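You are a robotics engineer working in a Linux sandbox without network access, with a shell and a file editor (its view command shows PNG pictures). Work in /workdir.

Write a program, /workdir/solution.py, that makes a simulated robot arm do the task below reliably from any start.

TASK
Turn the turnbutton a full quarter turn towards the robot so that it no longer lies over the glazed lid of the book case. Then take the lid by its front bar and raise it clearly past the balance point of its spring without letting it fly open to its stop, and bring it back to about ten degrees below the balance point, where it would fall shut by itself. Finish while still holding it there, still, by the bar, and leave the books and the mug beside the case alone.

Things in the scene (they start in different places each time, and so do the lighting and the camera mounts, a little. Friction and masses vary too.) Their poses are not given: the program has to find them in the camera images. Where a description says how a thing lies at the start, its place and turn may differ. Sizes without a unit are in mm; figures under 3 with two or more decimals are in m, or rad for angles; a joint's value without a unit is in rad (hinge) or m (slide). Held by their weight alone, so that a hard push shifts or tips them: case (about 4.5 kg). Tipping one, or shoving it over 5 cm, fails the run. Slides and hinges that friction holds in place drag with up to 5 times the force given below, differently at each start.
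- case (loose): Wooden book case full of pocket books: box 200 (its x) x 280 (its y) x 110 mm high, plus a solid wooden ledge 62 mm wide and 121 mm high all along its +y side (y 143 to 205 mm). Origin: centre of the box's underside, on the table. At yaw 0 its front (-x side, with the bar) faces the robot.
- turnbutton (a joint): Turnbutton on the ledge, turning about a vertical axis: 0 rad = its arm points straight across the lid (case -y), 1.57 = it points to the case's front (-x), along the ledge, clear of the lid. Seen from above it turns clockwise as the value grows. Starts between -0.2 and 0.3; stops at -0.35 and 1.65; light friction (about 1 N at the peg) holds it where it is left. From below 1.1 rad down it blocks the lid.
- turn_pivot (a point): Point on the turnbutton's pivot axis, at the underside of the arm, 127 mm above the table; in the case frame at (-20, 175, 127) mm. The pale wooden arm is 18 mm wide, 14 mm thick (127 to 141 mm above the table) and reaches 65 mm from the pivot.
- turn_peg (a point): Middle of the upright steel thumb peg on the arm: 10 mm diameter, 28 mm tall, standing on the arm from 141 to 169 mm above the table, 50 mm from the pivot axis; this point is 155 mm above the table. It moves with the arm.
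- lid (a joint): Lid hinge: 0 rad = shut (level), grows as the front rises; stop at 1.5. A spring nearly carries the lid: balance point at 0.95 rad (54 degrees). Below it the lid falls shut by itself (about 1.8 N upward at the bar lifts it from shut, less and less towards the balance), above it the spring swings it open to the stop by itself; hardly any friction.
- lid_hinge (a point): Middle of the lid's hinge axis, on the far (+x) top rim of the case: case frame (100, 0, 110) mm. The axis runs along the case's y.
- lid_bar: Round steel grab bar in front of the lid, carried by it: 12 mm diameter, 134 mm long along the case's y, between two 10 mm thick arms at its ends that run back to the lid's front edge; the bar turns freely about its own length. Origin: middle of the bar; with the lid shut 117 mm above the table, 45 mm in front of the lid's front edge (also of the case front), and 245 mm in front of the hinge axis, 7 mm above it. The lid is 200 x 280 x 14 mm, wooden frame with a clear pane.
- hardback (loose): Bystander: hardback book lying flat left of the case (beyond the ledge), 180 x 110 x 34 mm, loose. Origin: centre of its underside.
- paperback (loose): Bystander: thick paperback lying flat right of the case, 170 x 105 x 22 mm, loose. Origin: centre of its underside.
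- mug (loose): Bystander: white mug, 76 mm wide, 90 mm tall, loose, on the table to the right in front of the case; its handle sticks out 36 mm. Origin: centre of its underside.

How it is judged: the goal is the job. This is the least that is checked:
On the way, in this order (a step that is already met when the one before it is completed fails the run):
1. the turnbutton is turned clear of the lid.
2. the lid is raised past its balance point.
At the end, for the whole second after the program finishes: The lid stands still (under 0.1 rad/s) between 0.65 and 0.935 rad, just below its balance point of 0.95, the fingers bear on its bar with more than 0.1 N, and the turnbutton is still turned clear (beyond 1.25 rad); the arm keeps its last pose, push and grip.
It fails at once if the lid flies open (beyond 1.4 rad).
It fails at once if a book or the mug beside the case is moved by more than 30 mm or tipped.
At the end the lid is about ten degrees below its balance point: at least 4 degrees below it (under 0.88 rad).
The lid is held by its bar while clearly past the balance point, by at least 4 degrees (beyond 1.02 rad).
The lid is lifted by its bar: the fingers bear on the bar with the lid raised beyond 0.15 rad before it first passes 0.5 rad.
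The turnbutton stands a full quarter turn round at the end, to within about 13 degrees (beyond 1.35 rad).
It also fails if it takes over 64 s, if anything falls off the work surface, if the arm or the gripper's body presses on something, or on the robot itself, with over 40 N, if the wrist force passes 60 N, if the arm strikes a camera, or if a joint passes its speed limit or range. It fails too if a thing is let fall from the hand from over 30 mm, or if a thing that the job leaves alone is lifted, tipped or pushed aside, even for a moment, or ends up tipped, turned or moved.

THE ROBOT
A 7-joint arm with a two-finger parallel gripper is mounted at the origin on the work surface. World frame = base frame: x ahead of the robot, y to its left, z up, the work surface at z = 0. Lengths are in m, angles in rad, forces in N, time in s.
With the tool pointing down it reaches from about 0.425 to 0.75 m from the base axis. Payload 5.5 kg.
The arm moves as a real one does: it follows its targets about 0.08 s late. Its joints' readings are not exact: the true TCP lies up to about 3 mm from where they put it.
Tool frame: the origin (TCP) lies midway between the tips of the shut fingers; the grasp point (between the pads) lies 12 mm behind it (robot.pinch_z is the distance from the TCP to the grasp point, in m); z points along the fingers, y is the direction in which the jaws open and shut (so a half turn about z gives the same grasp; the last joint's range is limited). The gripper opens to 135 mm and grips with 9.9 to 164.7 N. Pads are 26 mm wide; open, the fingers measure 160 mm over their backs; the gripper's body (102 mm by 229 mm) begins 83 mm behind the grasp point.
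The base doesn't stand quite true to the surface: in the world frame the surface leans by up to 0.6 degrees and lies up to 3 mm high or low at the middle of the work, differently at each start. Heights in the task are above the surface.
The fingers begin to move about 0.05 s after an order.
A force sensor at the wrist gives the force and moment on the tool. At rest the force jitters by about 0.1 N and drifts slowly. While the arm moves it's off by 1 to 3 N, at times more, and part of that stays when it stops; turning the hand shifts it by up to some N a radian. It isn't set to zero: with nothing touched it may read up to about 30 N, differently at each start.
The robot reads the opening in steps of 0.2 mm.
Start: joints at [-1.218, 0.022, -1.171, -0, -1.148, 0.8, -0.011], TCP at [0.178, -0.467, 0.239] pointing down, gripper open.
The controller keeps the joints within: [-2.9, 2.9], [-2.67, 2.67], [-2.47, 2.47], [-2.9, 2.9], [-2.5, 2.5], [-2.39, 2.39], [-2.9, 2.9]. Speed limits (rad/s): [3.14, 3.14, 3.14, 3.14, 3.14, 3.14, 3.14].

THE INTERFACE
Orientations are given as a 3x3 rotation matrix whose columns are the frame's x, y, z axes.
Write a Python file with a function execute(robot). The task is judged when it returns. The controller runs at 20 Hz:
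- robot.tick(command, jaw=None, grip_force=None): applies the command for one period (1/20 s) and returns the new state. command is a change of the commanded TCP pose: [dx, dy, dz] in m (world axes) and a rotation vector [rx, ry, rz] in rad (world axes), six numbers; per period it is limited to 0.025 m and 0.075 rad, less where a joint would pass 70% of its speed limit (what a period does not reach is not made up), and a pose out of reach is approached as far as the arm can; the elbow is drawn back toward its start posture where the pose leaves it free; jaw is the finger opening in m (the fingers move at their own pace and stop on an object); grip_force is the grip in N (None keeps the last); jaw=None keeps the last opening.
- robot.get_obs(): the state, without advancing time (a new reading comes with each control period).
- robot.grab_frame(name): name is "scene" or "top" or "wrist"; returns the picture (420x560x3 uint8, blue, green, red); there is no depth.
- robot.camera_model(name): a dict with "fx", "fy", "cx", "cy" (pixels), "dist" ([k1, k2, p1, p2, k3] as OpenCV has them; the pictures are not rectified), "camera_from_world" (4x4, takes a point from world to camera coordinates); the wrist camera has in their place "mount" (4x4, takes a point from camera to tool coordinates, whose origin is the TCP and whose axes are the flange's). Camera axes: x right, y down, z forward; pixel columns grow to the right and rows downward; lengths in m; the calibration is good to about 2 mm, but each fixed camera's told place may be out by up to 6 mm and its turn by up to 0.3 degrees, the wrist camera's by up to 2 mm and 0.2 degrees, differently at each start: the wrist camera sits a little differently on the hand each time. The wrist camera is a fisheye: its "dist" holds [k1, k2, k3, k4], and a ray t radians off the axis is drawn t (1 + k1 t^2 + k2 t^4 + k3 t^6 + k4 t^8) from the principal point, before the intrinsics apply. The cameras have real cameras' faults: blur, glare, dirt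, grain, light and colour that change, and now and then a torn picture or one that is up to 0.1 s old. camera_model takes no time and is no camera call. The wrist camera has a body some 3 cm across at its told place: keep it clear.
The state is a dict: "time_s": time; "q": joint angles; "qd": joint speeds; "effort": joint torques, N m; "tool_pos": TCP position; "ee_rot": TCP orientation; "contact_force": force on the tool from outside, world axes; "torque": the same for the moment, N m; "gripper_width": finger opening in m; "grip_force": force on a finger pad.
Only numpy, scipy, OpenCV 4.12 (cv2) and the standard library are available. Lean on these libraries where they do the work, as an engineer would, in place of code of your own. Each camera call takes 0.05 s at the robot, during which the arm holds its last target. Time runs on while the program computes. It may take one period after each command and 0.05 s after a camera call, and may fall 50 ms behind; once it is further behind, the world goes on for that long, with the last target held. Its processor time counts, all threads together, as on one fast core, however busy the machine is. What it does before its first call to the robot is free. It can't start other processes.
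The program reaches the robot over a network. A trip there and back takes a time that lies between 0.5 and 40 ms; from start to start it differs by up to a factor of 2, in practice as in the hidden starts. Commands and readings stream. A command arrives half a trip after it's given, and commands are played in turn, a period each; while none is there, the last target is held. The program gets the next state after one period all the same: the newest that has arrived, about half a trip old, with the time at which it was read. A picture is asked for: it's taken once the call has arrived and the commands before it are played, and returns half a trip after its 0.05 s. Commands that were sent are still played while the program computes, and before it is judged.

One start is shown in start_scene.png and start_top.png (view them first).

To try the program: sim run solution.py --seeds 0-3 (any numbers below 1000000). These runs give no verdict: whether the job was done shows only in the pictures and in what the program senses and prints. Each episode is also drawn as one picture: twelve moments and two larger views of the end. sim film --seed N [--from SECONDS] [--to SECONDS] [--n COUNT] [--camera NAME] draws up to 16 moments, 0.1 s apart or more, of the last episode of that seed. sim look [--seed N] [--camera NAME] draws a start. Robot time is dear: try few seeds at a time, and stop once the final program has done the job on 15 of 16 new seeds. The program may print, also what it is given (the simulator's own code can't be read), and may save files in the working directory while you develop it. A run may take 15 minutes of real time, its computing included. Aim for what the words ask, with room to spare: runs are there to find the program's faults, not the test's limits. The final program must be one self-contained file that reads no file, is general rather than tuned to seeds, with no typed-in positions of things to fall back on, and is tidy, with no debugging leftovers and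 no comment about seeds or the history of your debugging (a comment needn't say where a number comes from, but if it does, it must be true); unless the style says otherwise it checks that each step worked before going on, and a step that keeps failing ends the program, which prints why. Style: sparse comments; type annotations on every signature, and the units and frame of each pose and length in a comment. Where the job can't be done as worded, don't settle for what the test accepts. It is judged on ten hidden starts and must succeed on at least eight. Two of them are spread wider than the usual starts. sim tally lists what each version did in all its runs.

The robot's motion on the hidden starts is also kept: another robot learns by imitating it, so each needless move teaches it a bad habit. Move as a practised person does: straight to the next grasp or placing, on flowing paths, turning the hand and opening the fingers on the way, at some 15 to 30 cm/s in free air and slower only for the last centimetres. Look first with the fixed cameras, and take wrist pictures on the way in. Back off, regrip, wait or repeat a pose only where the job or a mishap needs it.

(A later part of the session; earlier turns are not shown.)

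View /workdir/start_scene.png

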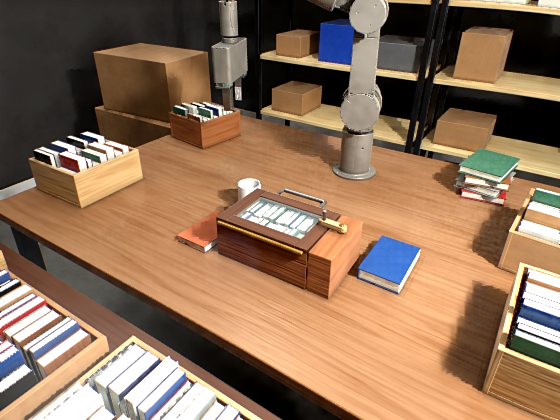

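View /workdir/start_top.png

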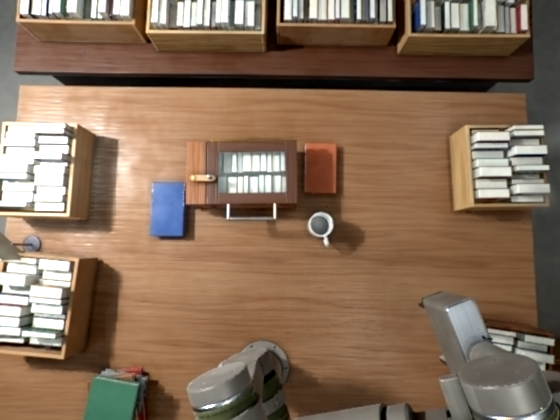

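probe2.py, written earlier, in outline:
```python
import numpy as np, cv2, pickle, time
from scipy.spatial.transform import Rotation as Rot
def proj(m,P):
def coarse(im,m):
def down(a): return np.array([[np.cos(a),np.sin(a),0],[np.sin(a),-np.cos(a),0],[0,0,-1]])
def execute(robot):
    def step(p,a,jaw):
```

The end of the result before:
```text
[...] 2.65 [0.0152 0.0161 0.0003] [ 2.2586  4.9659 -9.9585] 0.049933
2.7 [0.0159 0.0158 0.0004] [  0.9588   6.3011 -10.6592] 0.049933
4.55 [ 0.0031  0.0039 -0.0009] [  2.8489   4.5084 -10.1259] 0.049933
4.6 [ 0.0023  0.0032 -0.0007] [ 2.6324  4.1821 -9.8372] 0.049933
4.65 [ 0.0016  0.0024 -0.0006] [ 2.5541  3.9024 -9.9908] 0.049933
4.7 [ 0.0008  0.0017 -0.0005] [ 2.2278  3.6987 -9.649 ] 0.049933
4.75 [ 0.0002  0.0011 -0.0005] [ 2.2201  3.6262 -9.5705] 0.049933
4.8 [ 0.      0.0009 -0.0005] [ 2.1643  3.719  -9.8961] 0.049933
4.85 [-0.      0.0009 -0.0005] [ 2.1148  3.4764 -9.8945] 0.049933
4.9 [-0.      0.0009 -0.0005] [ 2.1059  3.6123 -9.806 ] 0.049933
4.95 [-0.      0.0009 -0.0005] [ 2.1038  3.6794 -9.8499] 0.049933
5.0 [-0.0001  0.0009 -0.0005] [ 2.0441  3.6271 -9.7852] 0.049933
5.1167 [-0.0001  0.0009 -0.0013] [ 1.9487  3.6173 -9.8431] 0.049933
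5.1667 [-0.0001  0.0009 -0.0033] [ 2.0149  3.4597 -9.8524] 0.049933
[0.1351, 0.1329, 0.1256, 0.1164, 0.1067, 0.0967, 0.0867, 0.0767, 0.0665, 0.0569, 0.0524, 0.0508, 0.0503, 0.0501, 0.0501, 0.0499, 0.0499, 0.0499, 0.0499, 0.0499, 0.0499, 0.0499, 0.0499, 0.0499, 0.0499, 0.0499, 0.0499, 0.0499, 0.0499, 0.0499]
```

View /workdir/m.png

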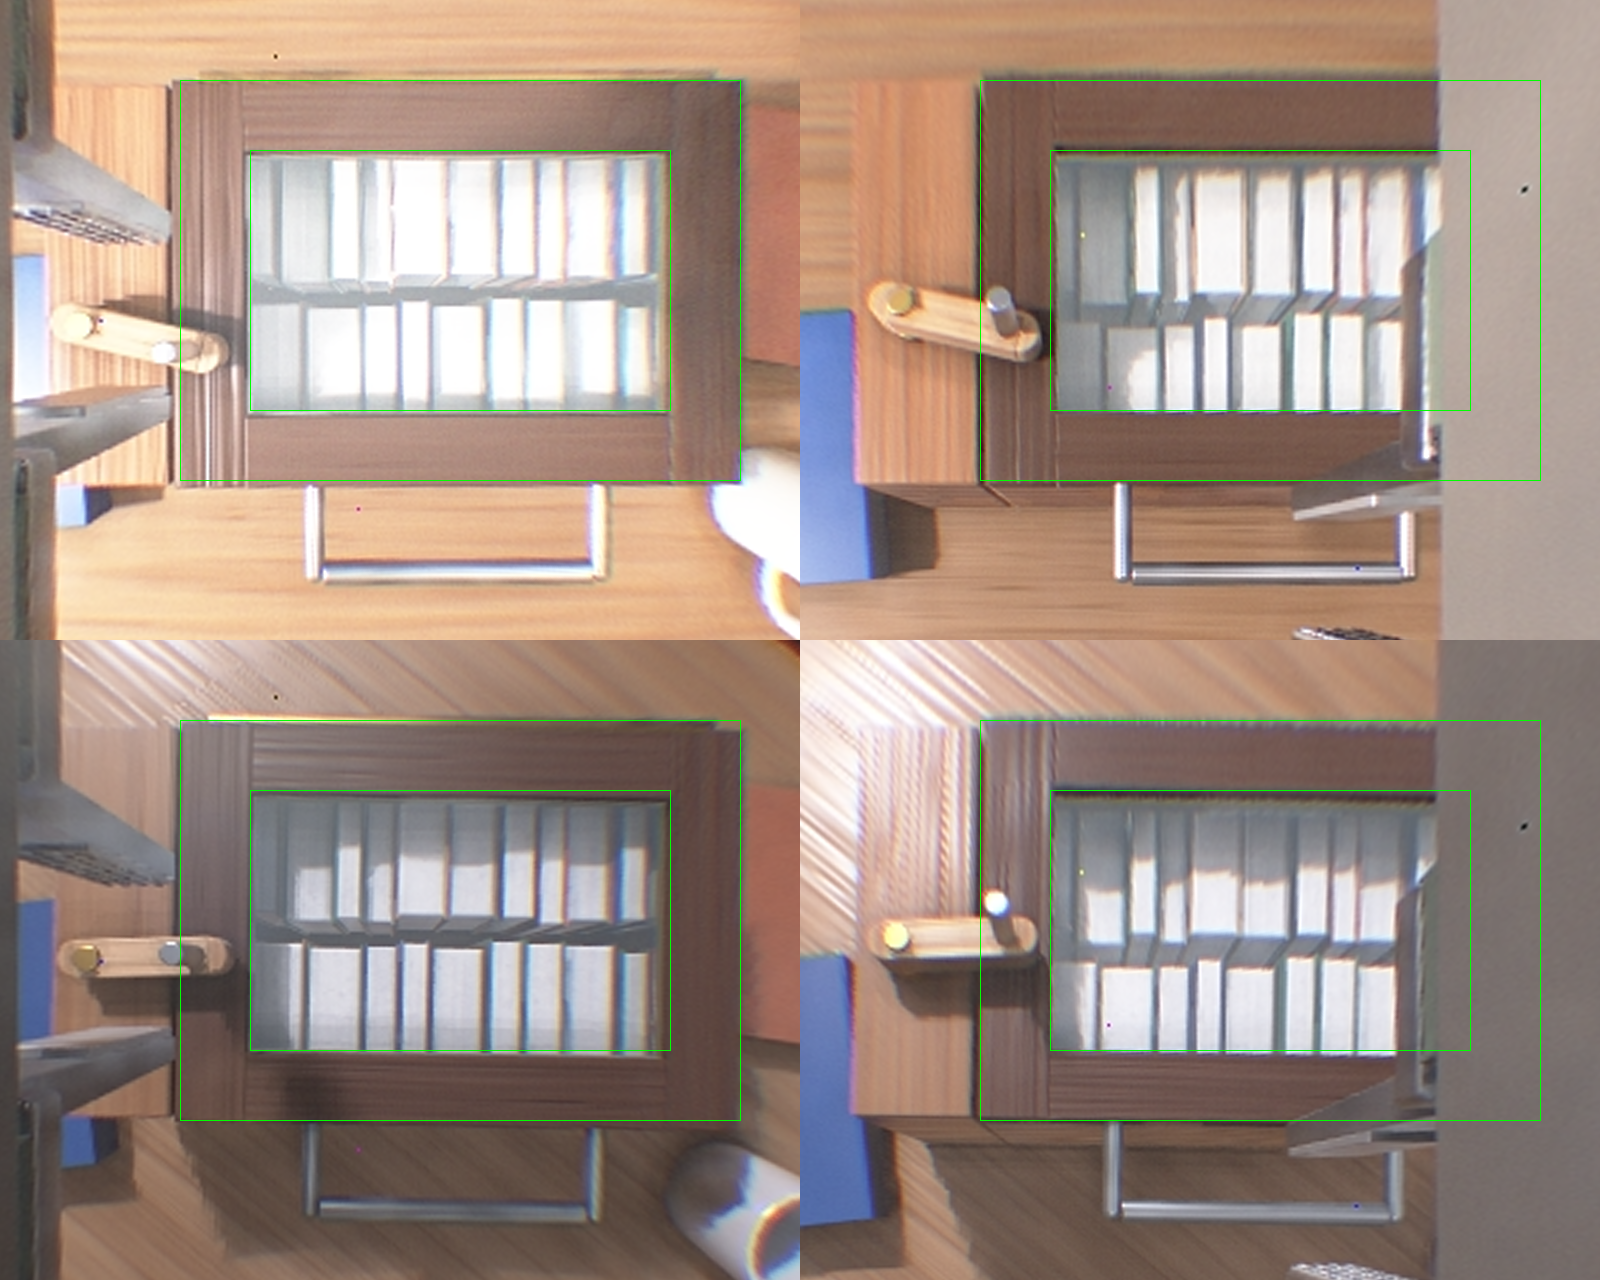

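```bash
cd /workdir; rm pics/look_*; for s in $(seq 10 49); do sim look --seed $s --camera top >/dev/null; done; ls pics | head -50 | tr '\n' ' '; cat > t3.py <<'E'
import pickle,glob,cv2,numpy as np,re
from probe2 import coarse
Ds=[pickle.load(open(f,'rb')) for f in sorted(glob.glob('d/p2*'))]
F=sorted(glob.glob('pics/look_*'),key=lambda s:int(re.findall(r'\d+',s)[0]))
L=[cv2.imread(f) for f in F]
for i,im in enumerate(L):
    c=coarse(im,Ds[0]['top_m']);print(i+10,np.round(c[:3],3),round(np.degrees(c[3])))
cv2.imwrite('m.png',np.vstack([np.hstack([l[80:300,150:390] for l in L[i:i+8]]) for i in range(0,40,8)]))
rows=[]
for D in Ds:
  for k in (1,3):
    im=D['w'][k][0][:280,150:470].astype('f4')+8
    C=np.log(im[...,2]/im[...,0]);G=np.log(im[...,1]);S=np.log(im[...,2]/im[...,1])
    rows.append(np.hstack([128+C*250,(G-3.5)*120,100+S*400]))
cv2.imwrite('m2.png',cv2.resize(np.clip(np.vstack(rows),0,255).astype('u1'),None,fx=1.5,fy=1.5))
E
python3 t3.py
```

View /workdir/m.png

View /workdir/m2.png

```text
film_3_0.png film_3_9.png look_15.png look_16.png look_17.png look_18.png look_19.png look_20.png look_21.png look_22.png look_23.png look_24.png look_25.png look_26.png look_27.png look_28.png look_29.png look_30.png look_31.png look_32.png look_33.png look_34.png look_35.png look_36.png look_37.png look_38.png look_39.png look_40.png look_41.png look_42.png look_43.png look_44.png look_45.png look_46.png look_47.png look_48.png look_49.png look_50.png look_51.png look_52.png look_53.png look_54.png 10 [ 0.867  0.625 -0.035] -15
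11 [ 0.882  0.6   -0.105] -15
12 [0.844 0.56  0.135] 6
13 [0.788 0.62  0.12 ] 24
14 [0.84  0.675 0.01 ] 21
15 [0.828 0.625 0.095] -6
16 [ 0.859  0.595 -0.185] -18
17 [ 0.843  0.585 -0.16 ] -6
18 [ 0.892  0.625 -0.01 ] -9
19 [0.832 0.55  0.13 ] 0
20 [ 0.822  0.63  -0.025] 6
21 [0.886 0.635 0.02 ] -12
22 [ 0.842  0.59  -0.23 ] -21
23 [ 0.844  0.595 -0.125] -24
24 [ 0.891  0.585 -0.205] 0
25 [ 0.845  0.6   -0.25 ] 0
26 [ 0.788  0.59  -0.025] 24
27 [ 0.865  0.64  -0.045] 0
28 [ 0.84   0.55  -0.045] -33
29 [0.849 0.56  0.02 ] 21
30 [ 0.825  0.555 -0.155] -9
31 [ 0.853  0.595 -0.255] -15
32 [0.832 0.63  0.07 ] 24
33 [ 0.883  0.63  -0.15 ] 0
34 [0.856 0.62  0.005] -6
35 [0.868 0.58  0.01 ] 15
36 [ 0.858  0.605 -0.06 ] -12
37 [ 0.913  0.605 -0.15 ] 12
38 [ 0.825  0.57  -0.22 ] 0
39 [0.792 0.625 0.05 ] 15
40 [ 0.87   0.555 -0.07 ] -15
41 [0.85  0.635 0.025] 27
42 [ 0.839  0.625 -0.1  ] 0
43 [ 0.851  0.655 -0.05 ] 24
44 [0.829 0.54  0.015] 36
45 [ 0.904  0.54  -0.155] 9
46 [ 0.841  0.62  -0.08 ] -12
47 [0.832 0.58  0.085] 15
48 [ 0.87   0.635 -0.08 ] 12
49 [ 0.869  0.56  -0.16 ] -3
```

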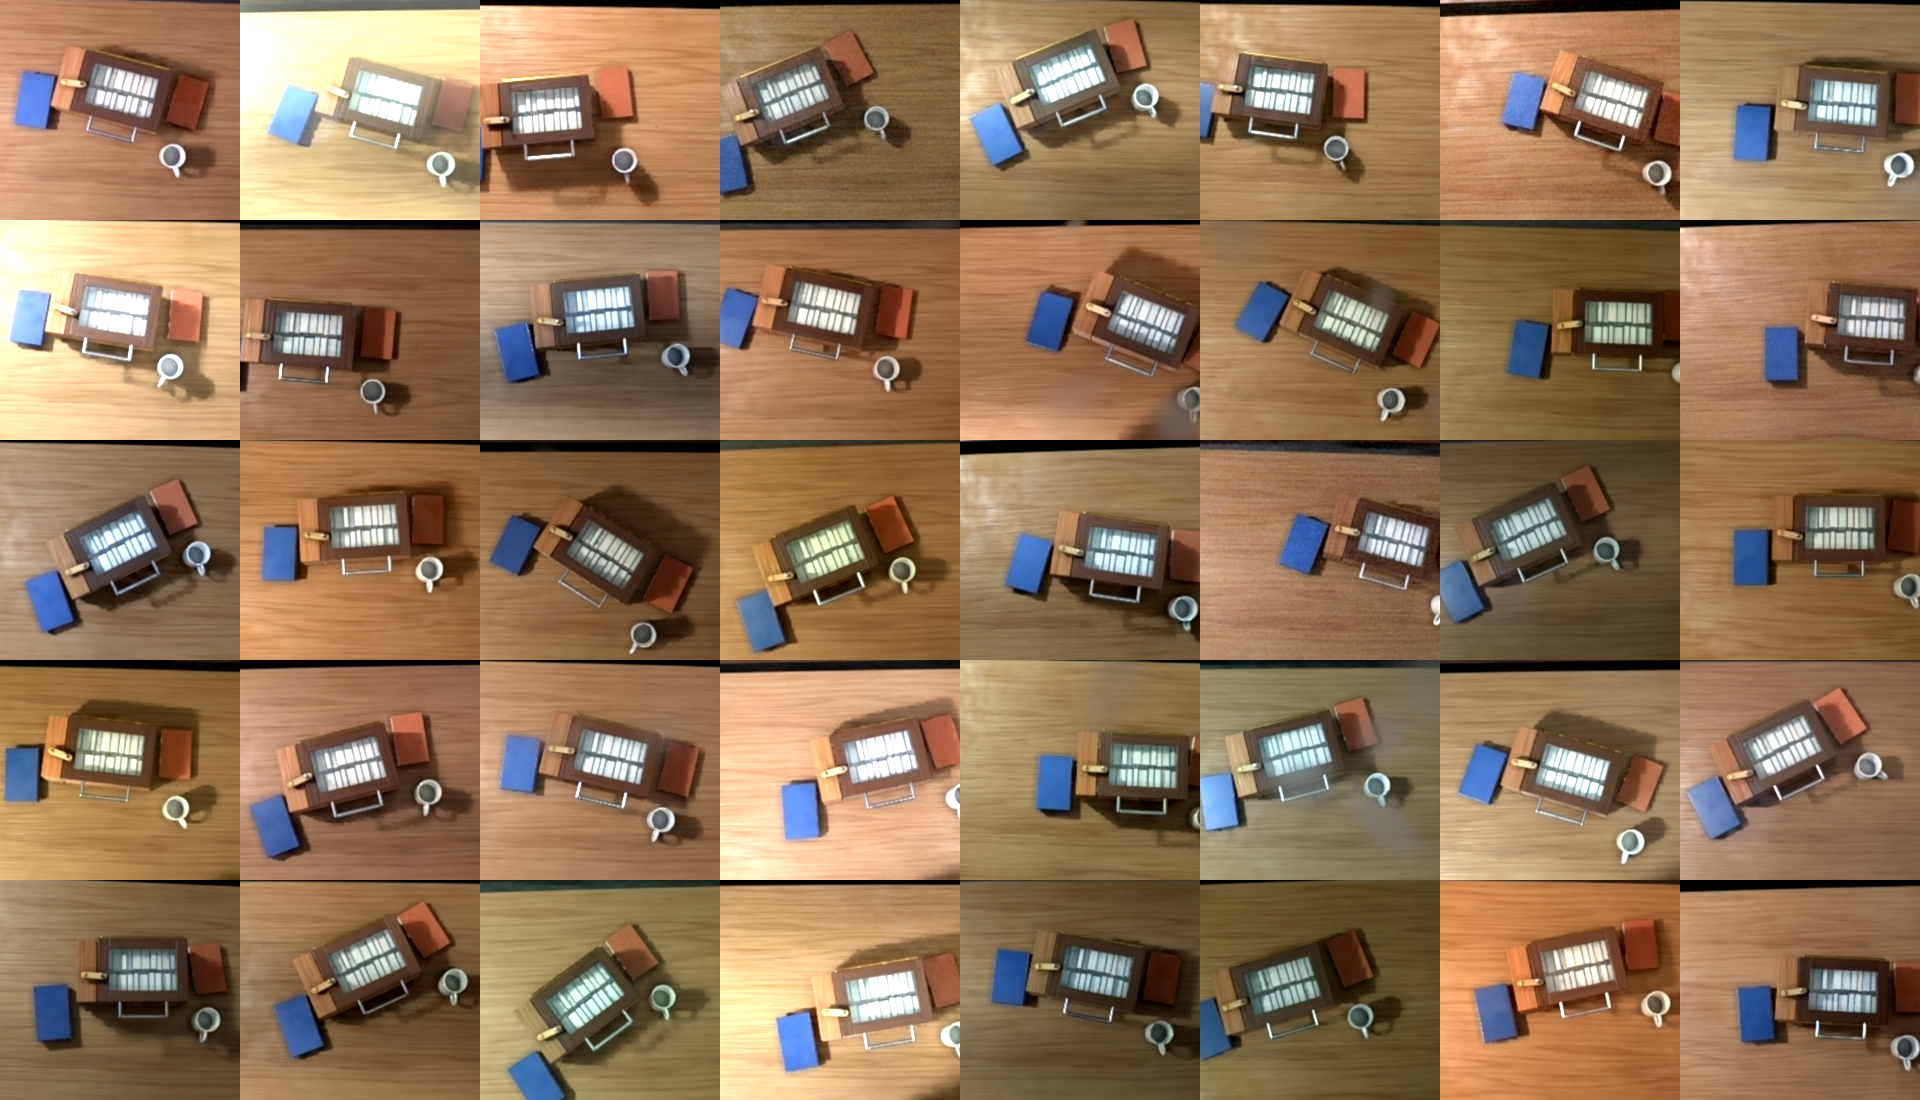

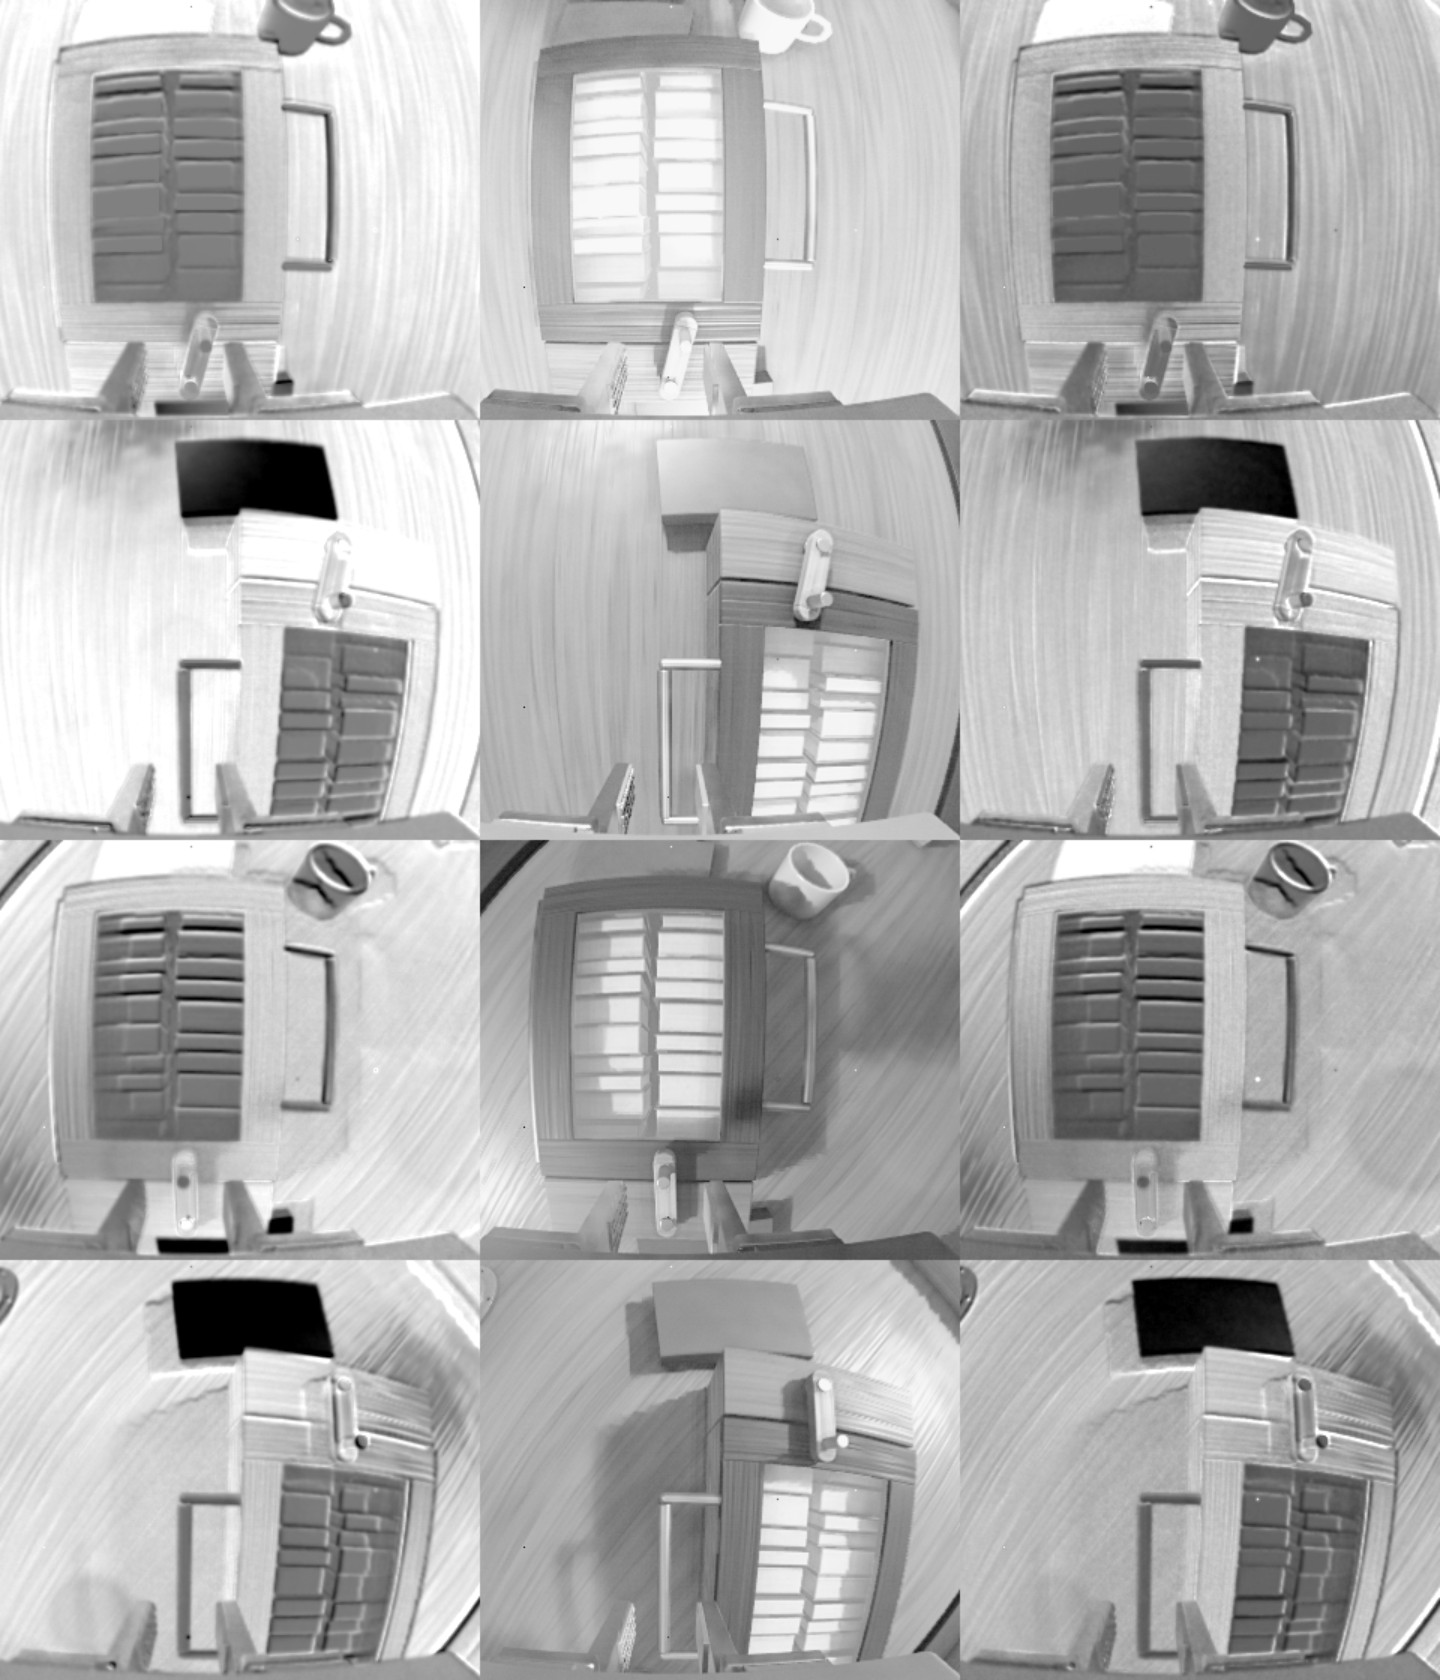

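```bash
cd /workdir; cat > solution.py <<'E'
"""Turn the book case's turnbutton clear, raise the lid past its balance and hold it just below.

Units are m, rad, N and s. World frame: the robot's base. Case frame: origin under the middle of
the box, x towards the hinge, y towards the ledge, z up.
A hand pose is [x, y, z, heading, tilt] in the world frame: the TCP, the bearing of the tool's
x axis (the camera's side), and the lean of the fingers about that axis from straight down.
"""
from dataclasses import dataclass
from typing import Any, Callable

import cv2
import numpy as np
from scipy.integrate import cumulative_trapezoid
from scipy.interpolate import BSpline, CubicHermiteSpline, make_interp_spline
from scipy.ndimage import gaussian_filter1d
from scipy.optimize import least_squares
from scipy.spatial.transform import Rotation

Array = np.ndarray

# The case: lengths in m in the case frame, joint angles in rad.
LID_TOP = 0.124
LID_HALF = (0.100, 0.140)
PANE_HALF = (0.065, 0.105)
HINGE = np.array([0.100, 0.0, 0.110])
BAR = np.array([-0.145, 0.0, 0.117])
BAR_DIAMETER = 0.012
BAR_ARM_Y = 0.072
PIVOT = np.array([-0.020, 0.175, 0.141])  # on the top face of the turnbutton's arm
PEG_RADIUS = 0.050  # from the pivot
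PEG_DIAMETER = 0.010
BUTTON_RANGE = (-0.35, 1.65)
BUTTON_GOAL = np.pi / 2
BUTTON_CLEAR = 1.4
LID_BALANCE = 0.95
LID_PEAK = LID_BALANCE + np.radians(12)
LID_HOLD = LID_BALANCE - np.radians(10)

# The hand: lengths in m, speeds in m/s, forces in N.
PERIOD = 0.05  # s
FREE_SPEED = 0.27
LOOK_SPEED = 0.07
LID_SPEED = 0.16
TURN_RATE = 1.25  # rad/s
ACCELERATION = 0.5  # m/s^2
GATE_HEIGHT = 0.07  # above a grasp, where the straight descent begins
PEG_CLEARANCE = 0.008  # fingertips above the turnbutton's arm
BAR_DEPTH = 0.014  # fingertips beyond the bar's axis
PEG_OPENING = 0.044
BAR_OPENING = 0.036  # puts the inner finger midway between bar and lid
LIGHT_GRIP = 10.0
BAR_GRIP = 20.0
TILT_PER_LID = 0.25  # leaning with the lid keeps the wrist well within reach
FORCE_NOISE = 2.5
FORCE_LIMIT = 20.0
GIVE = 0.0006  # m/s per N of side load
ATTEMPTS = 3
UP = np.array([0.0, 0.0, 1.0, 0.0, 0.0])


class StepFailed(Exception):
    """A step's check did not hold."""


@dataclass(frozen=True)
class Case:
    """The case frame: origin (m) and yaw (rad) in the world frame."""
    origin: Array
    yaw: float

    def direction(self, vectors: Array) -> Array:
        return vectors @ Rotation.from_euler("z", self.yaw).as_matrix().T

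    def point(self, points: Array) -> Array:
        return self.direction(points) + self.origin

    def peg_pose(self, angle: float) -> Array:
        """Hand pose on the peg, the jaws closing along the peg's path."""
        tcp = PIVOT + [-PEG_RADIUS * np.sin(angle), -PEG_RADIUS * np.cos(angle), PEG_CLEARANCE]
        return np.r_[self.point(tcp), self.yaw + 1.5 * np.pi - angle, 0.0]

    def bar_pose(self, angle: float) -> Array:
        """Hand pose on the bar with the lid open by this angle."""
        tilt = TILT_PER_LID * angle
        bar = HINGE + Rotation.from_euler("y", angle).apply(BAR - HINGE)
        tcp = bar + BAR_DEPTH * np.array([np.sin(tilt), 0.0, -np.cos(tilt)])
        return np.r_[self.point(tcp), self.yaw + 0.5 * np.pi, tilt]


# ---------------------------------------------------------------- seeing

class View:
    """A picture with the camera's pose when it was taken."""

    def __init__(self, robot: Any, name: str) -> None:
        model = robot.camera_model(name)
        self.image = robot.grab_frame(name).astype(np.float32)
        self.intrinsics = np.array([[model["fx"], 0, model["cx"]],
                                    [0, model["fy"], model["cy"]], [0, 0, 1]])
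        self.distortion = np.asarray(model["dist"], float)
        self.on_wrist = "mount" in model
        if self.on_wrist:
            state = robot.get_obs()
            self.tool = np.eye(4)  # tool to world
            self.tool[:3, :3], self.tool[:3, 3] = state["ee_rot"], state["tool_pos"]
            self.pose = self.tool @ np.asarray(model["mount"])  # camera to world
        else:
            self.pose = np.linalg.inv(model["camera_from_world"])
        self.eye = self.pose[:3, 3]

    def sample(self, points: Array) -> Array:
        """Colours (blue, green, red) at world points (m) of shape (n, ..., 3)."""
        rays = ((points - self.eye) @ self.pose[:3, :3]).reshape(-1, 1, 3)
        if self.on_wrist:
            pixels = cv2.fisheye.distortPoints(rays[..., :2] / rays[..., 2:],
                                               self.intrinsics, self.distortion)
        else:
            pixels = cv2.projectPoints(rays, np.zeros(3), np.zeros(3),
                                       self.intrinsics, self.distortion)[0]
        grid = pixels.reshape(len(points), -1, 2).astype(np.float32)
        colours = cv2.remap(self.image, grid, None, cv2.INTER_LINEAR,
                            borderMode=cv2.BORDER_REPLICATE)
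        return colours.reshape(points.shape)

    def clear_of_hand(self, points: Array) -> Array:
        """Whether the lines of sight to world points (m) pass in front of the fingertips."""
        eye, seen = ((p - self.tool[:3, 3]) @ self.tool[:3, :3] for p in (self.eye, points))
        return eye[0] + (seen[:, 0] - eye[0]) * eye[2] / (eye[2] - seen[:, 2]) > 0.018


def find_case(view: View) -> Case:
    """Match the bright pane in its dark frame against the view mapped onto the lid's plane."""
    step, half = 0.005, 35  # m per cell; cells from the template's middle to its border
    x, y = np.meshgrid(np.arange(0.25, 1.0, step), np.arange(-0.56, 0.52, step), indexing="ij")
    whiteness = view.sample(np.dstack([x, y, np.full_like(x, LID_TOP)])).min(axis=2)
    whiteness = cv2.GaussianBlur(whiteness, (0, 0), 0.6)
    u, v = np.mgrid[-half:half + 1, -half:half + 1] * step
    matches = []
    for yaw in np.radians(np.arange(-60, 61, 3)):
        across = np.abs(u * np.cos(yaw) + v * np.sin(yaw))
        along = np.abs(v * np.cos(yaw) - u * np.sin(yaw))
        pane, lid = (np.float32((across < a) & (along < b)) for a, b in (PANE_HALF, LID_HALF))
        scores = cv2.matchTemplate(whiteness, pane, cv2.TM_CCOEFF_NORMED, mask=lid)
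        _, score, _, (j, i) = cv2.minMaxLoc(np.nan_to_num(scores, posinf=0.0))
        matches.append((score, x[i + half, 0], y[0, j + half], yaw))
    score, case_x, case_y, yaw = max(matches)
    if score < 0.65:
        raise StepFailed(f"no book case in the top view (best match {score:.2f})")
    return Case(np.array([case_x, case_y, 0.0]), yaw)


def outline() -> tuple[Array, Array, Array]:
    """Short pieces of the pane's rim and of the steel handle.

    Returns their middles (m) and level normals in the case frame, and the rod's width (m; 0 for rim).
    """
    pane_x, pane_y = PANE_HALF
    pieces = [(BAR + [0, y, 0], [1, 0, 0], BAR_DIAMETER) for y in np.linspace(-0.054, 0.054, 10)]
    for side in (-1, 1):
        pieces += [([side * pane_x, y, LID_TOP], [side, 0, 0], 0.0)
                   for y in np.linspace(-0.09, 0.09, 10)]
        pieces += [([x, side * pane_y, LID_TOP], [0, side, 0], 0.0)
                   for x in np.linspace(-0.05, 0.05, 7)]
        pieces += [([x, side * BAR_ARM_Y, BAR[2]], [0, side, 0], 0.010)
                   for x in np.linspace(-0.130, -0.110, 3)]
    middles, normals, widths = (np.array(column, float) for column in zip(*pieces))
    return middles, normals, widths


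def edge_responses(view: View, middles: Array, normals: Array, widths: Array,
                   shifts: Array) -> Array:
    """How well each piece (world frame) fits at each shift (m) along its normal: grey beside wood."""
    margin, step = 12, shifts[1] - shifts[0]
    offsets = shifts[0] + step * np.arange(-margin, len(shifts) + margin)
    along = np.cross(normals, [0, 0, 1])[:, None] * np.linspace(-0.007, 0.007, 7)[:, None]
    lines = middles[:, None] + normals[:, None] * offsets[:, None]
    colours = np.log(view.sample(lines[:, :, None] + along[:, None]).mean(axis=2) + 8)
    slope = gaussian_filter1d(colours @ [-0.3, -0.7, 1.0], 0.0012 / step, axis=1, order=1)
    index = margin + np.arange(len(shifts))
    reach = np.rint(widths / 2 / step).astype(int)[:, None]
    rising, falling = (np.take_along_axis(slope, index + k * reach, axis=1) for k in (1, -1))
    response = np.clip(np.where(reach > 0, rising - falling, rising), 0, None)
    return response / (response.max(axis=1, keepdims=True) + 1e-3)


def fit_case(view: View, guess: Case) -> Case | None:
    """Fit the outline to a wrist view; None if too little of it is found."""
    middles, normals, widths = outline()
    seen = view.clear_of_hand(guess.point(middles))
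    middles, normals, widths = middles[seen], normals[seen], widths[seen]

    def responses(case: Case, shifts: Array) -> Array:
        return edge_responses(view, case.point(middles), case.direction(normals), widths, shifts)

    def misfits(params: Array, rays: Array) -> Array:
        """Distances (mm) of the found edges from the outline, and a weak prior on the height."""
        trial = Case(params[:3], params[3])
        expected = trial.point(middles)
        found = view.eye + rays * ((expected[:, 2] - view.eye[2]) / rays[:, 2])[:, None]
        gaps = np.sum((found - expected) * trial.direction(normals), axis=1)
        return 1000 * np.r_[gaps, 0.1 * params[2]]

    shifts = np.arange(-0.020, 0.0205, 0.001)
    votes = gaussian_filter1d(responses(guess, shifts), 2.0, axis=1)
    votes = np.where(normals.sum(axis=1, keepdims=True) > 0, votes, votes[:, ::-1])
    shift = shifts[(np.abs(normals[:, :2]).T @ votes).argmax(axis=1)]
    case = Case(guess.point(np.r_[shift, 0.0]), guess.yaw)
    for window in (0.008, 0.004):
        shifts = np.arange(-window, window + 1e-4, 0.0005)
        best = shifts[responses(case, shifts).argmax(axis=1)]
        rays = case.point(middles + normals * best[:, None]) - view.eye
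        fit = least_squares(misfits, np.r_[case.origin, case.yaw], args=(rays,), loss="cauchy",
                            x_scale=[1, 1, 1, 10], ftol=1e-4, max_nfev=20)
        case = Case(fit.x[:3], fit.x[3])
    agrees = np.abs(fit.fun[:-1]) < 1.5
    support = [agrees[normals[:, axis] != 0].mean() for axis in (0, 1)]
    return case if min(support) > 0.55 else None


def button_angle(view: View, case: Case) -> float:
    """The turnbutton's angle (rad) at which a pale strip stands out best from both its sides."""
    angles = np.arange(BUTTON_RANGE[0], BUTTON_RANGE[1], 0.02)
    angle, radius, side = np.meshgrid(angles, np.linspace(0.014, 0.058, 12),
                                      [-0.013, -0.011, -0.007, -0.004, 0.004, 0.007, 0.011, 0.013],
                                      indexing="ij")
    points = PIVOT + np.stack([side * np.cos(angle) - radius * np.sin(angle),
                               -side * np.sin(angle) - radius * np.cos(angle), 0 * angle], axis=-1)
    light = np.log(view.sample(case.point(points))[..., 1] + 8).mean(axis=1)
    inside = light[:, 2:6].mean(axis=1)
    left, right = inside - light[:, :2].mean(axis=1), inside - light[:, 6:].mean(axis=1)
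    return float(angles[gaussian_filter1d(left + right + np.minimum(left, right), 1.5).argmax()])


# ---------------------------------------------------------------- moving

def hand_rotation(pose: Array) -> Rotation:
    return Rotation.from_euler("ZX", [pose[3], np.pi - pose[4]])


def timed(path: Array, speed: float, end_speed: float = 0.0) -> Array:
    """Resample densely given hand poses to one per period, from rest to end_speed (m/s)."""
    lever = speed / TURN_RATE  # m of path that one rad of turning counts for
    steps = np.diff(path, axis=0)
    lengths = np.maximum(np.linalg.norm(steps[:, :3], axis=1),
                         lever * np.linalg.norm(steps[:, 3:], axis=1))
    distance = np.r_[0.0, np.cumsum(lengths + 1e-9)]
    squared = np.minimum(2 * ACCELERATION * distance,
                         2 * ACCELERATION * (distance[-1] - distance) + end_speed ** 2)
    speeds = speed * np.tanh((squared / speed ** 2) ** 1.5) ** (1 / 3)  # rounds off the ramps
    times = np.r_[0.0, np.cumsum(2 * np.diff(distance) / (speeds[1:] + speeds[:-1]))]
    ticks = np.linspace(0, times[-1], int(np.ceil(times[-1] / PERIOD)) + 1)[1:]
    along = CubicHermiteSpline(times, distance, speeds)(ticks)
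    return make_interp_spline(distance, path, k=1)(along)


def curve(controls: list[Array]) -> Array:
    """Hand poses along the clamped cubic B-spline with these control poses."""
    knots = np.r_[np.zeros(3), np.linspace(0, 1, len(controls) - 2), np.ones(3)]
    return BSpline(knots, np.array(controls), 3)(np.linspace(0, 1, 300))


class Hand:
    """Keeps the commanded hand pose and the latest state."""

    def __init__(self, robot: Any) -> None:
        self.robot = robot
        self.state = robot.get_obs()
        rotation = np.asarray(self.state["ee_rot"])
        heading = np.arctan2(rotation[1, 0], rotation[0, 0]) % (2 * np.pi)
        self.pose = np.r_[self.state["tool_pos"], heading, 0.0]
        self.jaw = float(self.state["gripper_width"])
        self.grip = LIGHT_GRIP
        self.tare()

    def tare(self) -> None:
        self.force_zero = np.array(self.state["contact_force"])

    @property
    def force(self) -> Array:
        """Force on the tool (N, world axes) since the last tare."""
        return self.state["contact_force"] - self.force_zero

    def step(self, pose: Array) -> None:
        turn = (hand_rotation(pose) * hand_rotation(self.pose).inv()).as_rotvec()
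        self.state = self.robot.tick(np.r_[pose[:3] - self.pose[:3], turn],
                                     jaw=self.jaw, grip_force=self.grip)
        self.pose = np.array(pose)

    def holds(self, diameter: float) -> bool:
        return abs(self.state["gripper_width"] - diameter) < 0.003

    def give_way(self, free: Array) -> Array:
        """One period's yielding (as a change of pose) to the load, except along `free`."""
        load = self.force - free * (self.force @ free)
        size = np.linalg.norm(load)
        return np.r_[load * GIVE * PERIOD * max(size - FORCE_NOISE, 0.0) / max(size, 1e-6), 0, 0]

    def fly_to_gate(self, grasp: Array) -> None:
        """Rise clear if need be, cross over and curve into a slow descent above the grasp pose."""
        gate = grasp + GATE_HEIGHT * UP
        rise = max(gate[2] + 0.04 - self.pose[2], 0.0) if self.pose[2] < 0.18 else 0.0
        if rise:
            controls = [self.pose, self.pose + 0.5 * rise * UP, self.pose + rise * UP]
        else:
            controls = [self.pose, 0.7 * self.pose + 0.3 * gate + 0.015 * UP]
        for pose in timed(curve(controls + [gate + 0.035 * UP, gate + 0.015 * UP, gate]),
                          FREE_SPEED, LOOK_SPEED):
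            self.step(pose)

    def sink(self, periods: int) -> None:
        for _ in range(periods):
            self.step(self.pose - LOOK_SPEED * PERIOD * UP)

    def descend_to(self, grasp: Array) -> None:
        """Carry the descent on to the grasp pose, lining up first, and stop if anything is hit."""
        start = self.pose
        count = int(np.ceil(1.3 * (start[2] - grasp[2]) / (LOOK_SPEED * PERIOD)))
        height = CubicHermiteSpline([0, count], [start[2], grasp[2]], [-LOOK_SPEED * PERIOD, 0])
        line_up = CubicHermiteSpline([0, 1], [start, grasp], np.zeros((2, 5)))
        self.tare()
        for k in range(1, count + 1):
            pose = line_up(min(k / (0.6 * count), 1.0))
            pose[2] = height(k)
            self.step(pose)
            if self.force[2] > FORCE_LIMIT / 2:
                raise StepFailed("the fingers met something on the way down")

    def pinch(self, diameter: float, name: str) -> None:
        """Shut the fingers lightly on a rod, letting it centre the hand."""
        self.jaw, self.grip = 0.0, LIGHT_GRIP
        self.step(self.pose)
        self.step(self.pose)
        self.tare()
        for _ in range(20):
            before = self.state["gripper_width"]
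            self.step(self.pose + self.give_way(np.zeros(3)))
            width = self.state["gripper_width"]
            if width < diameter + 0.003 and before - width < 0.0005:
                break
        if not self.holds(diameter):
            raise StepFailed(f"missed the {name}: fingers {1000 * width:.1f} mm apart")

    def guide(self, poses: Array, diameter: float, name: str) -> None:
        """Lead the pinched rod along the poses, giving way to whatever pulls it off them."""
        offset, previous, free = self.pose - poses[0], poses[0], np.zeros(3)
        for pose in poses[1:]:
            travel = (pose - previous)[:3]
            if travel.any():
                free = travel / np.linalg.norm(travel)
            offset, previous = offset + self.give_way(free), pose
            self.step(pose + offset)
            if not self.holds(diameter):
                raise StepFailed(f"the {name} slipped from the fingers")
            if np.linalg.norm(self.force) > FORCE_LIMIT:
                raise StepFailed(f"the {name} resists with {np.linalg.norm(self.force):.0f} N")

    def release(self, opening: float) -> None:
        self.jaw = opening
        for _ in range(10):
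            if self.state["gripper_width"] > opening / 2:
                break
            self.step(self.pose)


# ---------------------------------------------------------------- the job

def arc(pose_at: Callable[[float], Array], start: float, end: float, speed: float) -> Array:
    """Hand poses, one per period, that take a joint of the case from start to end (rad)."""
    path = np.array([pose_at(angle) for angle in np.linspace(start, end, 60)])
    return np.vstack([path[0], timed(path, speed)])


class Job:
    def __init__(self, robot: Any) -> None:
        self.robot = robot
        self.hand = Hand(robot)
        self.case: Case
        self.button: float  # rad

    def survey(self) -> None:
        view = View(self.robot, "top")
        self.case = find_case(view)
        self.button = button_angle(view, self.case)

    def look_on_the_way_down(self) -> None:
        """Refine the case and the turnbutton until two wrist views agree.

        The hand sinks straight meanwhile, so a late picture only makes the case seem lower.
        """
        sightings: list[tuple[Case, float]] = []
        for periods in (3, 2, 1, 1, 1):
            self.hand.sink(periods)
            view = View(self.robot, "wrist")
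            case = fit_case(view, self.case)
            if case is None:
                continue
            angle = button_angle(view, case)
            for other, other_angle in sightings:
                if (np.linalg.norm((case.origin - other.origin)[:2]) < 0.0025
                        and abs(case.yaw - other.yaw) < 0.02 and abs(angle - other_angle) < 0.15):
                    origin = (case.origin + other.origin) / 2
                    origin[2] = max(case.origin[2], other.origin[2])
                    self.case = Case(origin, (case.yaw + other.yaw) / 2)
                    self.button = (angle + other_angle) / 2
                    return
            sightings.append((case, angle))
        raise StepFailed("the wrist camera cannot make out the case")

    def turn_button(self) -> None:
        hand = self.hand
        hand.release(PEG_OPENING)
        hand.fly_to_gate(self.case.peg_pose(self.button))
        self.look_on_the_way_down()
        hand.descend_to(self.case.peg_pose(self.button))
        hand.pinch(PEG_DIAMETER, "peg")
        hand.guide(arc(self.case.peg_pose, self.button, BUTTON_GOAL, PEG_RADIUS * TURN_RATE),
                   PEG_DIAMETER, "peg")
        hand.guide(np.tile(hand.pose, (3, 1)), PEG_DIAMETER, "peg")
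        self.button = BUTTON_GOAL

    def take_bar(self) -> None:
        hand = self.hand
        hand.release(BAR_OPENING)
        hand.fly_to_gate(self.case.bar_pose(0.0))
        self.look_on_the_way_down()
        hand.descend_to(self.case.bar_pose(0.0))
        hand.pinch(BAR_DIAMETER, "bar")

    def swing_lid(self) -> None:
        hand = self.hand
        hand.grip = BAR_GRIP
        rise = arc(self.case.bar_pose, 0.0, LID_PEAK, LID_SPEED)
        back = arc(self.case.bar_pose, LID_PEAK, LID_HOLD, LID_SPEED)
        hand.guide(np.vstack([rise, back, np.tile(back[-1], (5, 1))]), BAR_DIAMETER, "bar")


def attempt(step: Callable[[], None], tries: int) -> None:
    for remaining in reversed(range(tries)):
        try:
            return step()
        except StepFailed as failure:
            if not remaining:
                raise
            print(f"Trying again: {failure}")


def execute(robot: Any) -> None:
    job = Job(robot)
    try:
        attempt(job.survey, ATTEMPTS)
        attempt(job.turn_button, ATTEMPTS)
        attempt(job.take_bar, ATTEMPTS)
        job.swing_lid()
    except StepFailed as failure:
        print(f"Stopped: {failure}")
E
cat > t4.py <<'E'
import pickle,glob,time,numpy as np,solution as S
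np.set_printoptions(precision=4,suppress=True,linewidth=150)
class F:
    def __init__(s,D,im,o):s.D,s.im,s.o=D,im,o
    def camera_model(s,n):return s.D[n+'_m']
    def grab_frame(s,n):return s.im
    def get_obs(s):return s.o
if __name__=='__main__':
  for f in sorted(glob.glob('d/p2*')):
    D=pickle.load(open(f,'rb'));v=S.View(F(D,D['top'][0],None),'top');t=time.process_time();c=S.find_case(v);print(c,S.button_angle(v,c),time.process_time()-t)
    for im,o in D['w'][:4]:
        v=S.View(F(D,im,o),'wrist');t=time.process_time();k=S.fit_case(v,c);print('  ',k,k and S.button_angle(v,k),time.process_time()-t)
  class R:
    def __init__(s):s.L=[]
    def get_obs(s):return D['obs']
    def tick(s,c,**k):s.L.append(c);return D['obs']
  r=R();h=S.Hand(r);c=S.Case(np.array([.6,0,0]),0.)
  h.fly_to_gate(c.peg_pose(0));L=np.array(r.L);print(len(L),np.linalg.norm(L[:,:3],axis=1)*20,L[:,5]*20,L[-6:,:3]*20)
  r.L=[];h.pose=c.peg_pose(1.57);p=h.pose.copy();h.fly_to_gate(c.bar_pose(0));L=np.array(r.L);print(np.c_[np.cumsum(L[:,:3],0)+[0,0,p[2]],np.cumsum(L[:,5]),np.linalg.norm(L[:,:3],axis=1)*20,L[:,5]*20])
  print(np.diff(S.arc(c.peg_pose,0,1.57,.0625)[:,3]))
E
python3 t4.py
```

```text
Case(origin=array([ 0.61 , -0.085,  0.   ]), yaw=np.float64(0.0)) 0.23000000000000054 0.1741077900000001
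   Case(origin=array([ 0.6077, -0.082 , -0.0009]), yaw=np.float64(0.0017804997378574423)) 0.25000000000000056 0.009726740000000067
   Case(origin=array([ 0.6078, -0.0819, -0.0008]), yaw=np.float64(0.003627037637862234)) 0.23000000000000054 0.008405560000000145
   Case(origin=array([ 0.6089, -0.0841,  0.0042]), yaw=np.float64(0.0024766720465531715)) 0.2900000000000006 0.007557500000000106
   Case(origin=array([ 0.6077, -0.088 , -0.0001]), yaw=np.float64(0.001506982420109044)) 0.23000000000000054 0.006122740000000126
Case(origin=array([ 0.625, -0.005,  0.   ]), yaw=np.float64(0.6806784082777885)) -0.18999999999999984 0.17129225999999997
   Case(origin=array([ 0.6211, -0.0056, -0.0034]), yaw=np.float64(0.6641320697261649)) -0.06999999999999973 0.010320980000000146
   Case(origin=array([ 0.6209, -0.0053, -0.0041]), yaw=np.float64(0.667817700456943)) -0.08999999999999975 0.009595180000000036
   Case(origin=array([ 0.6227, -0.0059, -0.0001]), yaw=np.float64(0.6601919314424193)) -0.06999999999999973 0.007449030000000079
   Case(origin=array([ 0.6247, -0.0067, -0.0064]), yaw=np.float64(0.6620295527327305)) -0.10999999999999976 0.00778831999999996
63 [0.0125 0.0374 0.0623 0.0871 0.112  0.1366 0.1609 0.1841 0.2057 0.2246 0.2399 0.2513 0.2591 0.2638 0.2666 0.2681 0.2688 0.2692 0.2694 0.2694 0.2695
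 0.2695 0.2695 0.2695 0.2695 0.2695 0.2695 0.2695 0.2695 0.2695 0.2695 0.2695 0.2695 0.2695 0.2695 0.2695 0.2695 0.2695 0.2695 0.2695 0.2695 0.2695
 0.2695 0.2695 0.2695 0.2695 0.2694 0.2693 0.2691 0.2687 0.2679 0.2662 0.2631 0.2578 0.2495 0.2373 0.2212 0.2017 0.1797 0.1558 0.1304 0.1065 0.0823] [0.0483 0.1449 0.2414 0.338  0.4343 0.53   0.6239 0.7142 0.7979 0.8712 0.9307 0.975  1.005  1.0236 1.0343 1.0401 1.043  1.0445 1.0452 1.0455 1.0456
 1.0457 1.0458 1.0458 1.0458 1.0458 1.0459 1.0459 1.0459 1.0459 1.0459 1.046  1.046  1.046  1.046  1.046  1.046  1.046  1.046  1.0461 1.0461 1.0461
 1.046  1.046  1.046  1.0459 1.0457 1.0453 1.0445 1.0427 1.0392 1.0324 1.0201 0.9989 0.9653 0.9162 0.8506 0.7688 0.67   0.5423 0.3392 0.1001 0.0082] [[ 0.1113  0.1638 -0.0382]
 [ 0.097   0.1428 -0.0498]
 [ 0.0785  0.1156 -0.069 ]
 [ 0.0491  0.0723 -0.0968]
 [ 0.0145  0.0213 -0.1033]
 [ 0.0012  0.0017 -0.0823]]
[[-0.     -0.      0.1496 -0.      0.0121 -0.    ]
 [-0.     -0.      0.1514 -0.      0.0362 -0.0001]
 [-0.     -0.      0.1544 -0.0001  0.0604 -0.001 ]
 [-0.     -0.      0.1587 -0.0003  0.0845 -0.0053]
 [-0.0001 -0.0001  0.1641 -0.0013  0.1086 -0.0201]
 [-0.0002 -0.0005  0.1707 -0.0045  0.1325 -0.0637]
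 [-0.0006 -0.0015  0.1784 -0.0135  0.156  -0.1791]
 [-0.0017 -0.0041  0.1869 -0.0366  0.1783 -0.4628]
 [-0.0039 -0.009   0.1942 -0.0811  0.1816 -0.8905]
 [-0.0063 -0.0147  0.1986 -0.1318  0.1509 -1.0126]
 [-0.0089 -0.0207  0.2015 -0.186   0.1438 -1.0841]
 [-0.0116 -0.027   0.2036 -0.2429  0.144  -1.1382]
 [-0.0144 -0.0336  0.2051 -0.3017  0.1456 -1.1756]
 [-0.0173 -0.0403  0.2063 -0.3616  0.1471 -1.1993]
 [-0.0202 -0.047   0.2072 -0.4223  0.148  -1.2132]
 [-0.0231 -0.0538  0.2078 -0.4833  0.1485 -1.2209]
 [-0.026  -0.0606  0.2083 -0.5446  0.1487 -1.2249]
 [-0.0289 -0.0675  0.2086 -0.6059  0.1487 -1.2268]
 [-0.0318 -0.0743  0.2088 -0.6673  0.1488 -1.2278]
 [-0.0348 -0.0811  0.2089 -0.7287  0.1488 -1.2282]
 [-0.0377 -0.088   0.2089 -0.7901  0.1488 -1.2284]
 [-0.0406 -0.0948  0.2087 -0.8515  0.1488 -1.2282]
 [-0.0436 -0.1016  0.2085 -0.9129  0.1488 -1.2277]
 [-0.0465 -0.1085  0.2081 -0.9743  0.1487 -1.2266]
 [-0.0494 -0.1153  0.2077 -1.0355  0.1486 -1.2244]
 [-0.0523 -0.1221  0.2071 -1.0965  0.1482 -1.22  ]
 [-0.0552 -0.1288  0.2064 -1.1571  0.1474 -1.2116]
 [-0.0581 -0.1355  0.2056 -1.2169  0.1459 -1.1965]
 [-0.0609 -0.142   0.2045 -1.2754  0.1433 -1.1709]
 [-0.0636 -0.1483  0.2033 -1.332   0.1392 -1.1311]
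 [-0.0661 -0.1543  0.2018 -1.3857  0.1336 -1.0744]
 [-0.0685 -0.1598  0.1999 -1.4357  0.1269 -1.0004]
 [-0.0707 -0.1649  0.1975 -1.4813  0.1207 -0.9117]
 [-0.0726 -0.1694  0.1941 -1.5219  0.1197 -0.8123]
 [-0.0742 -0.1732  0.1885 -1.5554  0.1377 -0.6698]
 [-0.0749 -0.1746  0.1823 -1.5687  0.1285 -0.266 ]
 [-0.075  -0.1749  0.177  -1.5714  0.1049 -0.0536]
 [-0.075  -0.175   0.173  -1.5716  0.0809 -0.0042]]
[-0.0122 -0.0363 -0.0549 -0.0613 -0.062  -0.062  -0.062  -0.062  -0.062  -0.062  -0.062  -0.062  -0.062  -0.062  -0.062  -0.062  -0.062  -0.062
 -0.062  -0.062  -0.062  -0.062  -0.062  -0.062  -0.0613 -0.0549 -0.0363 -0.0122]
```

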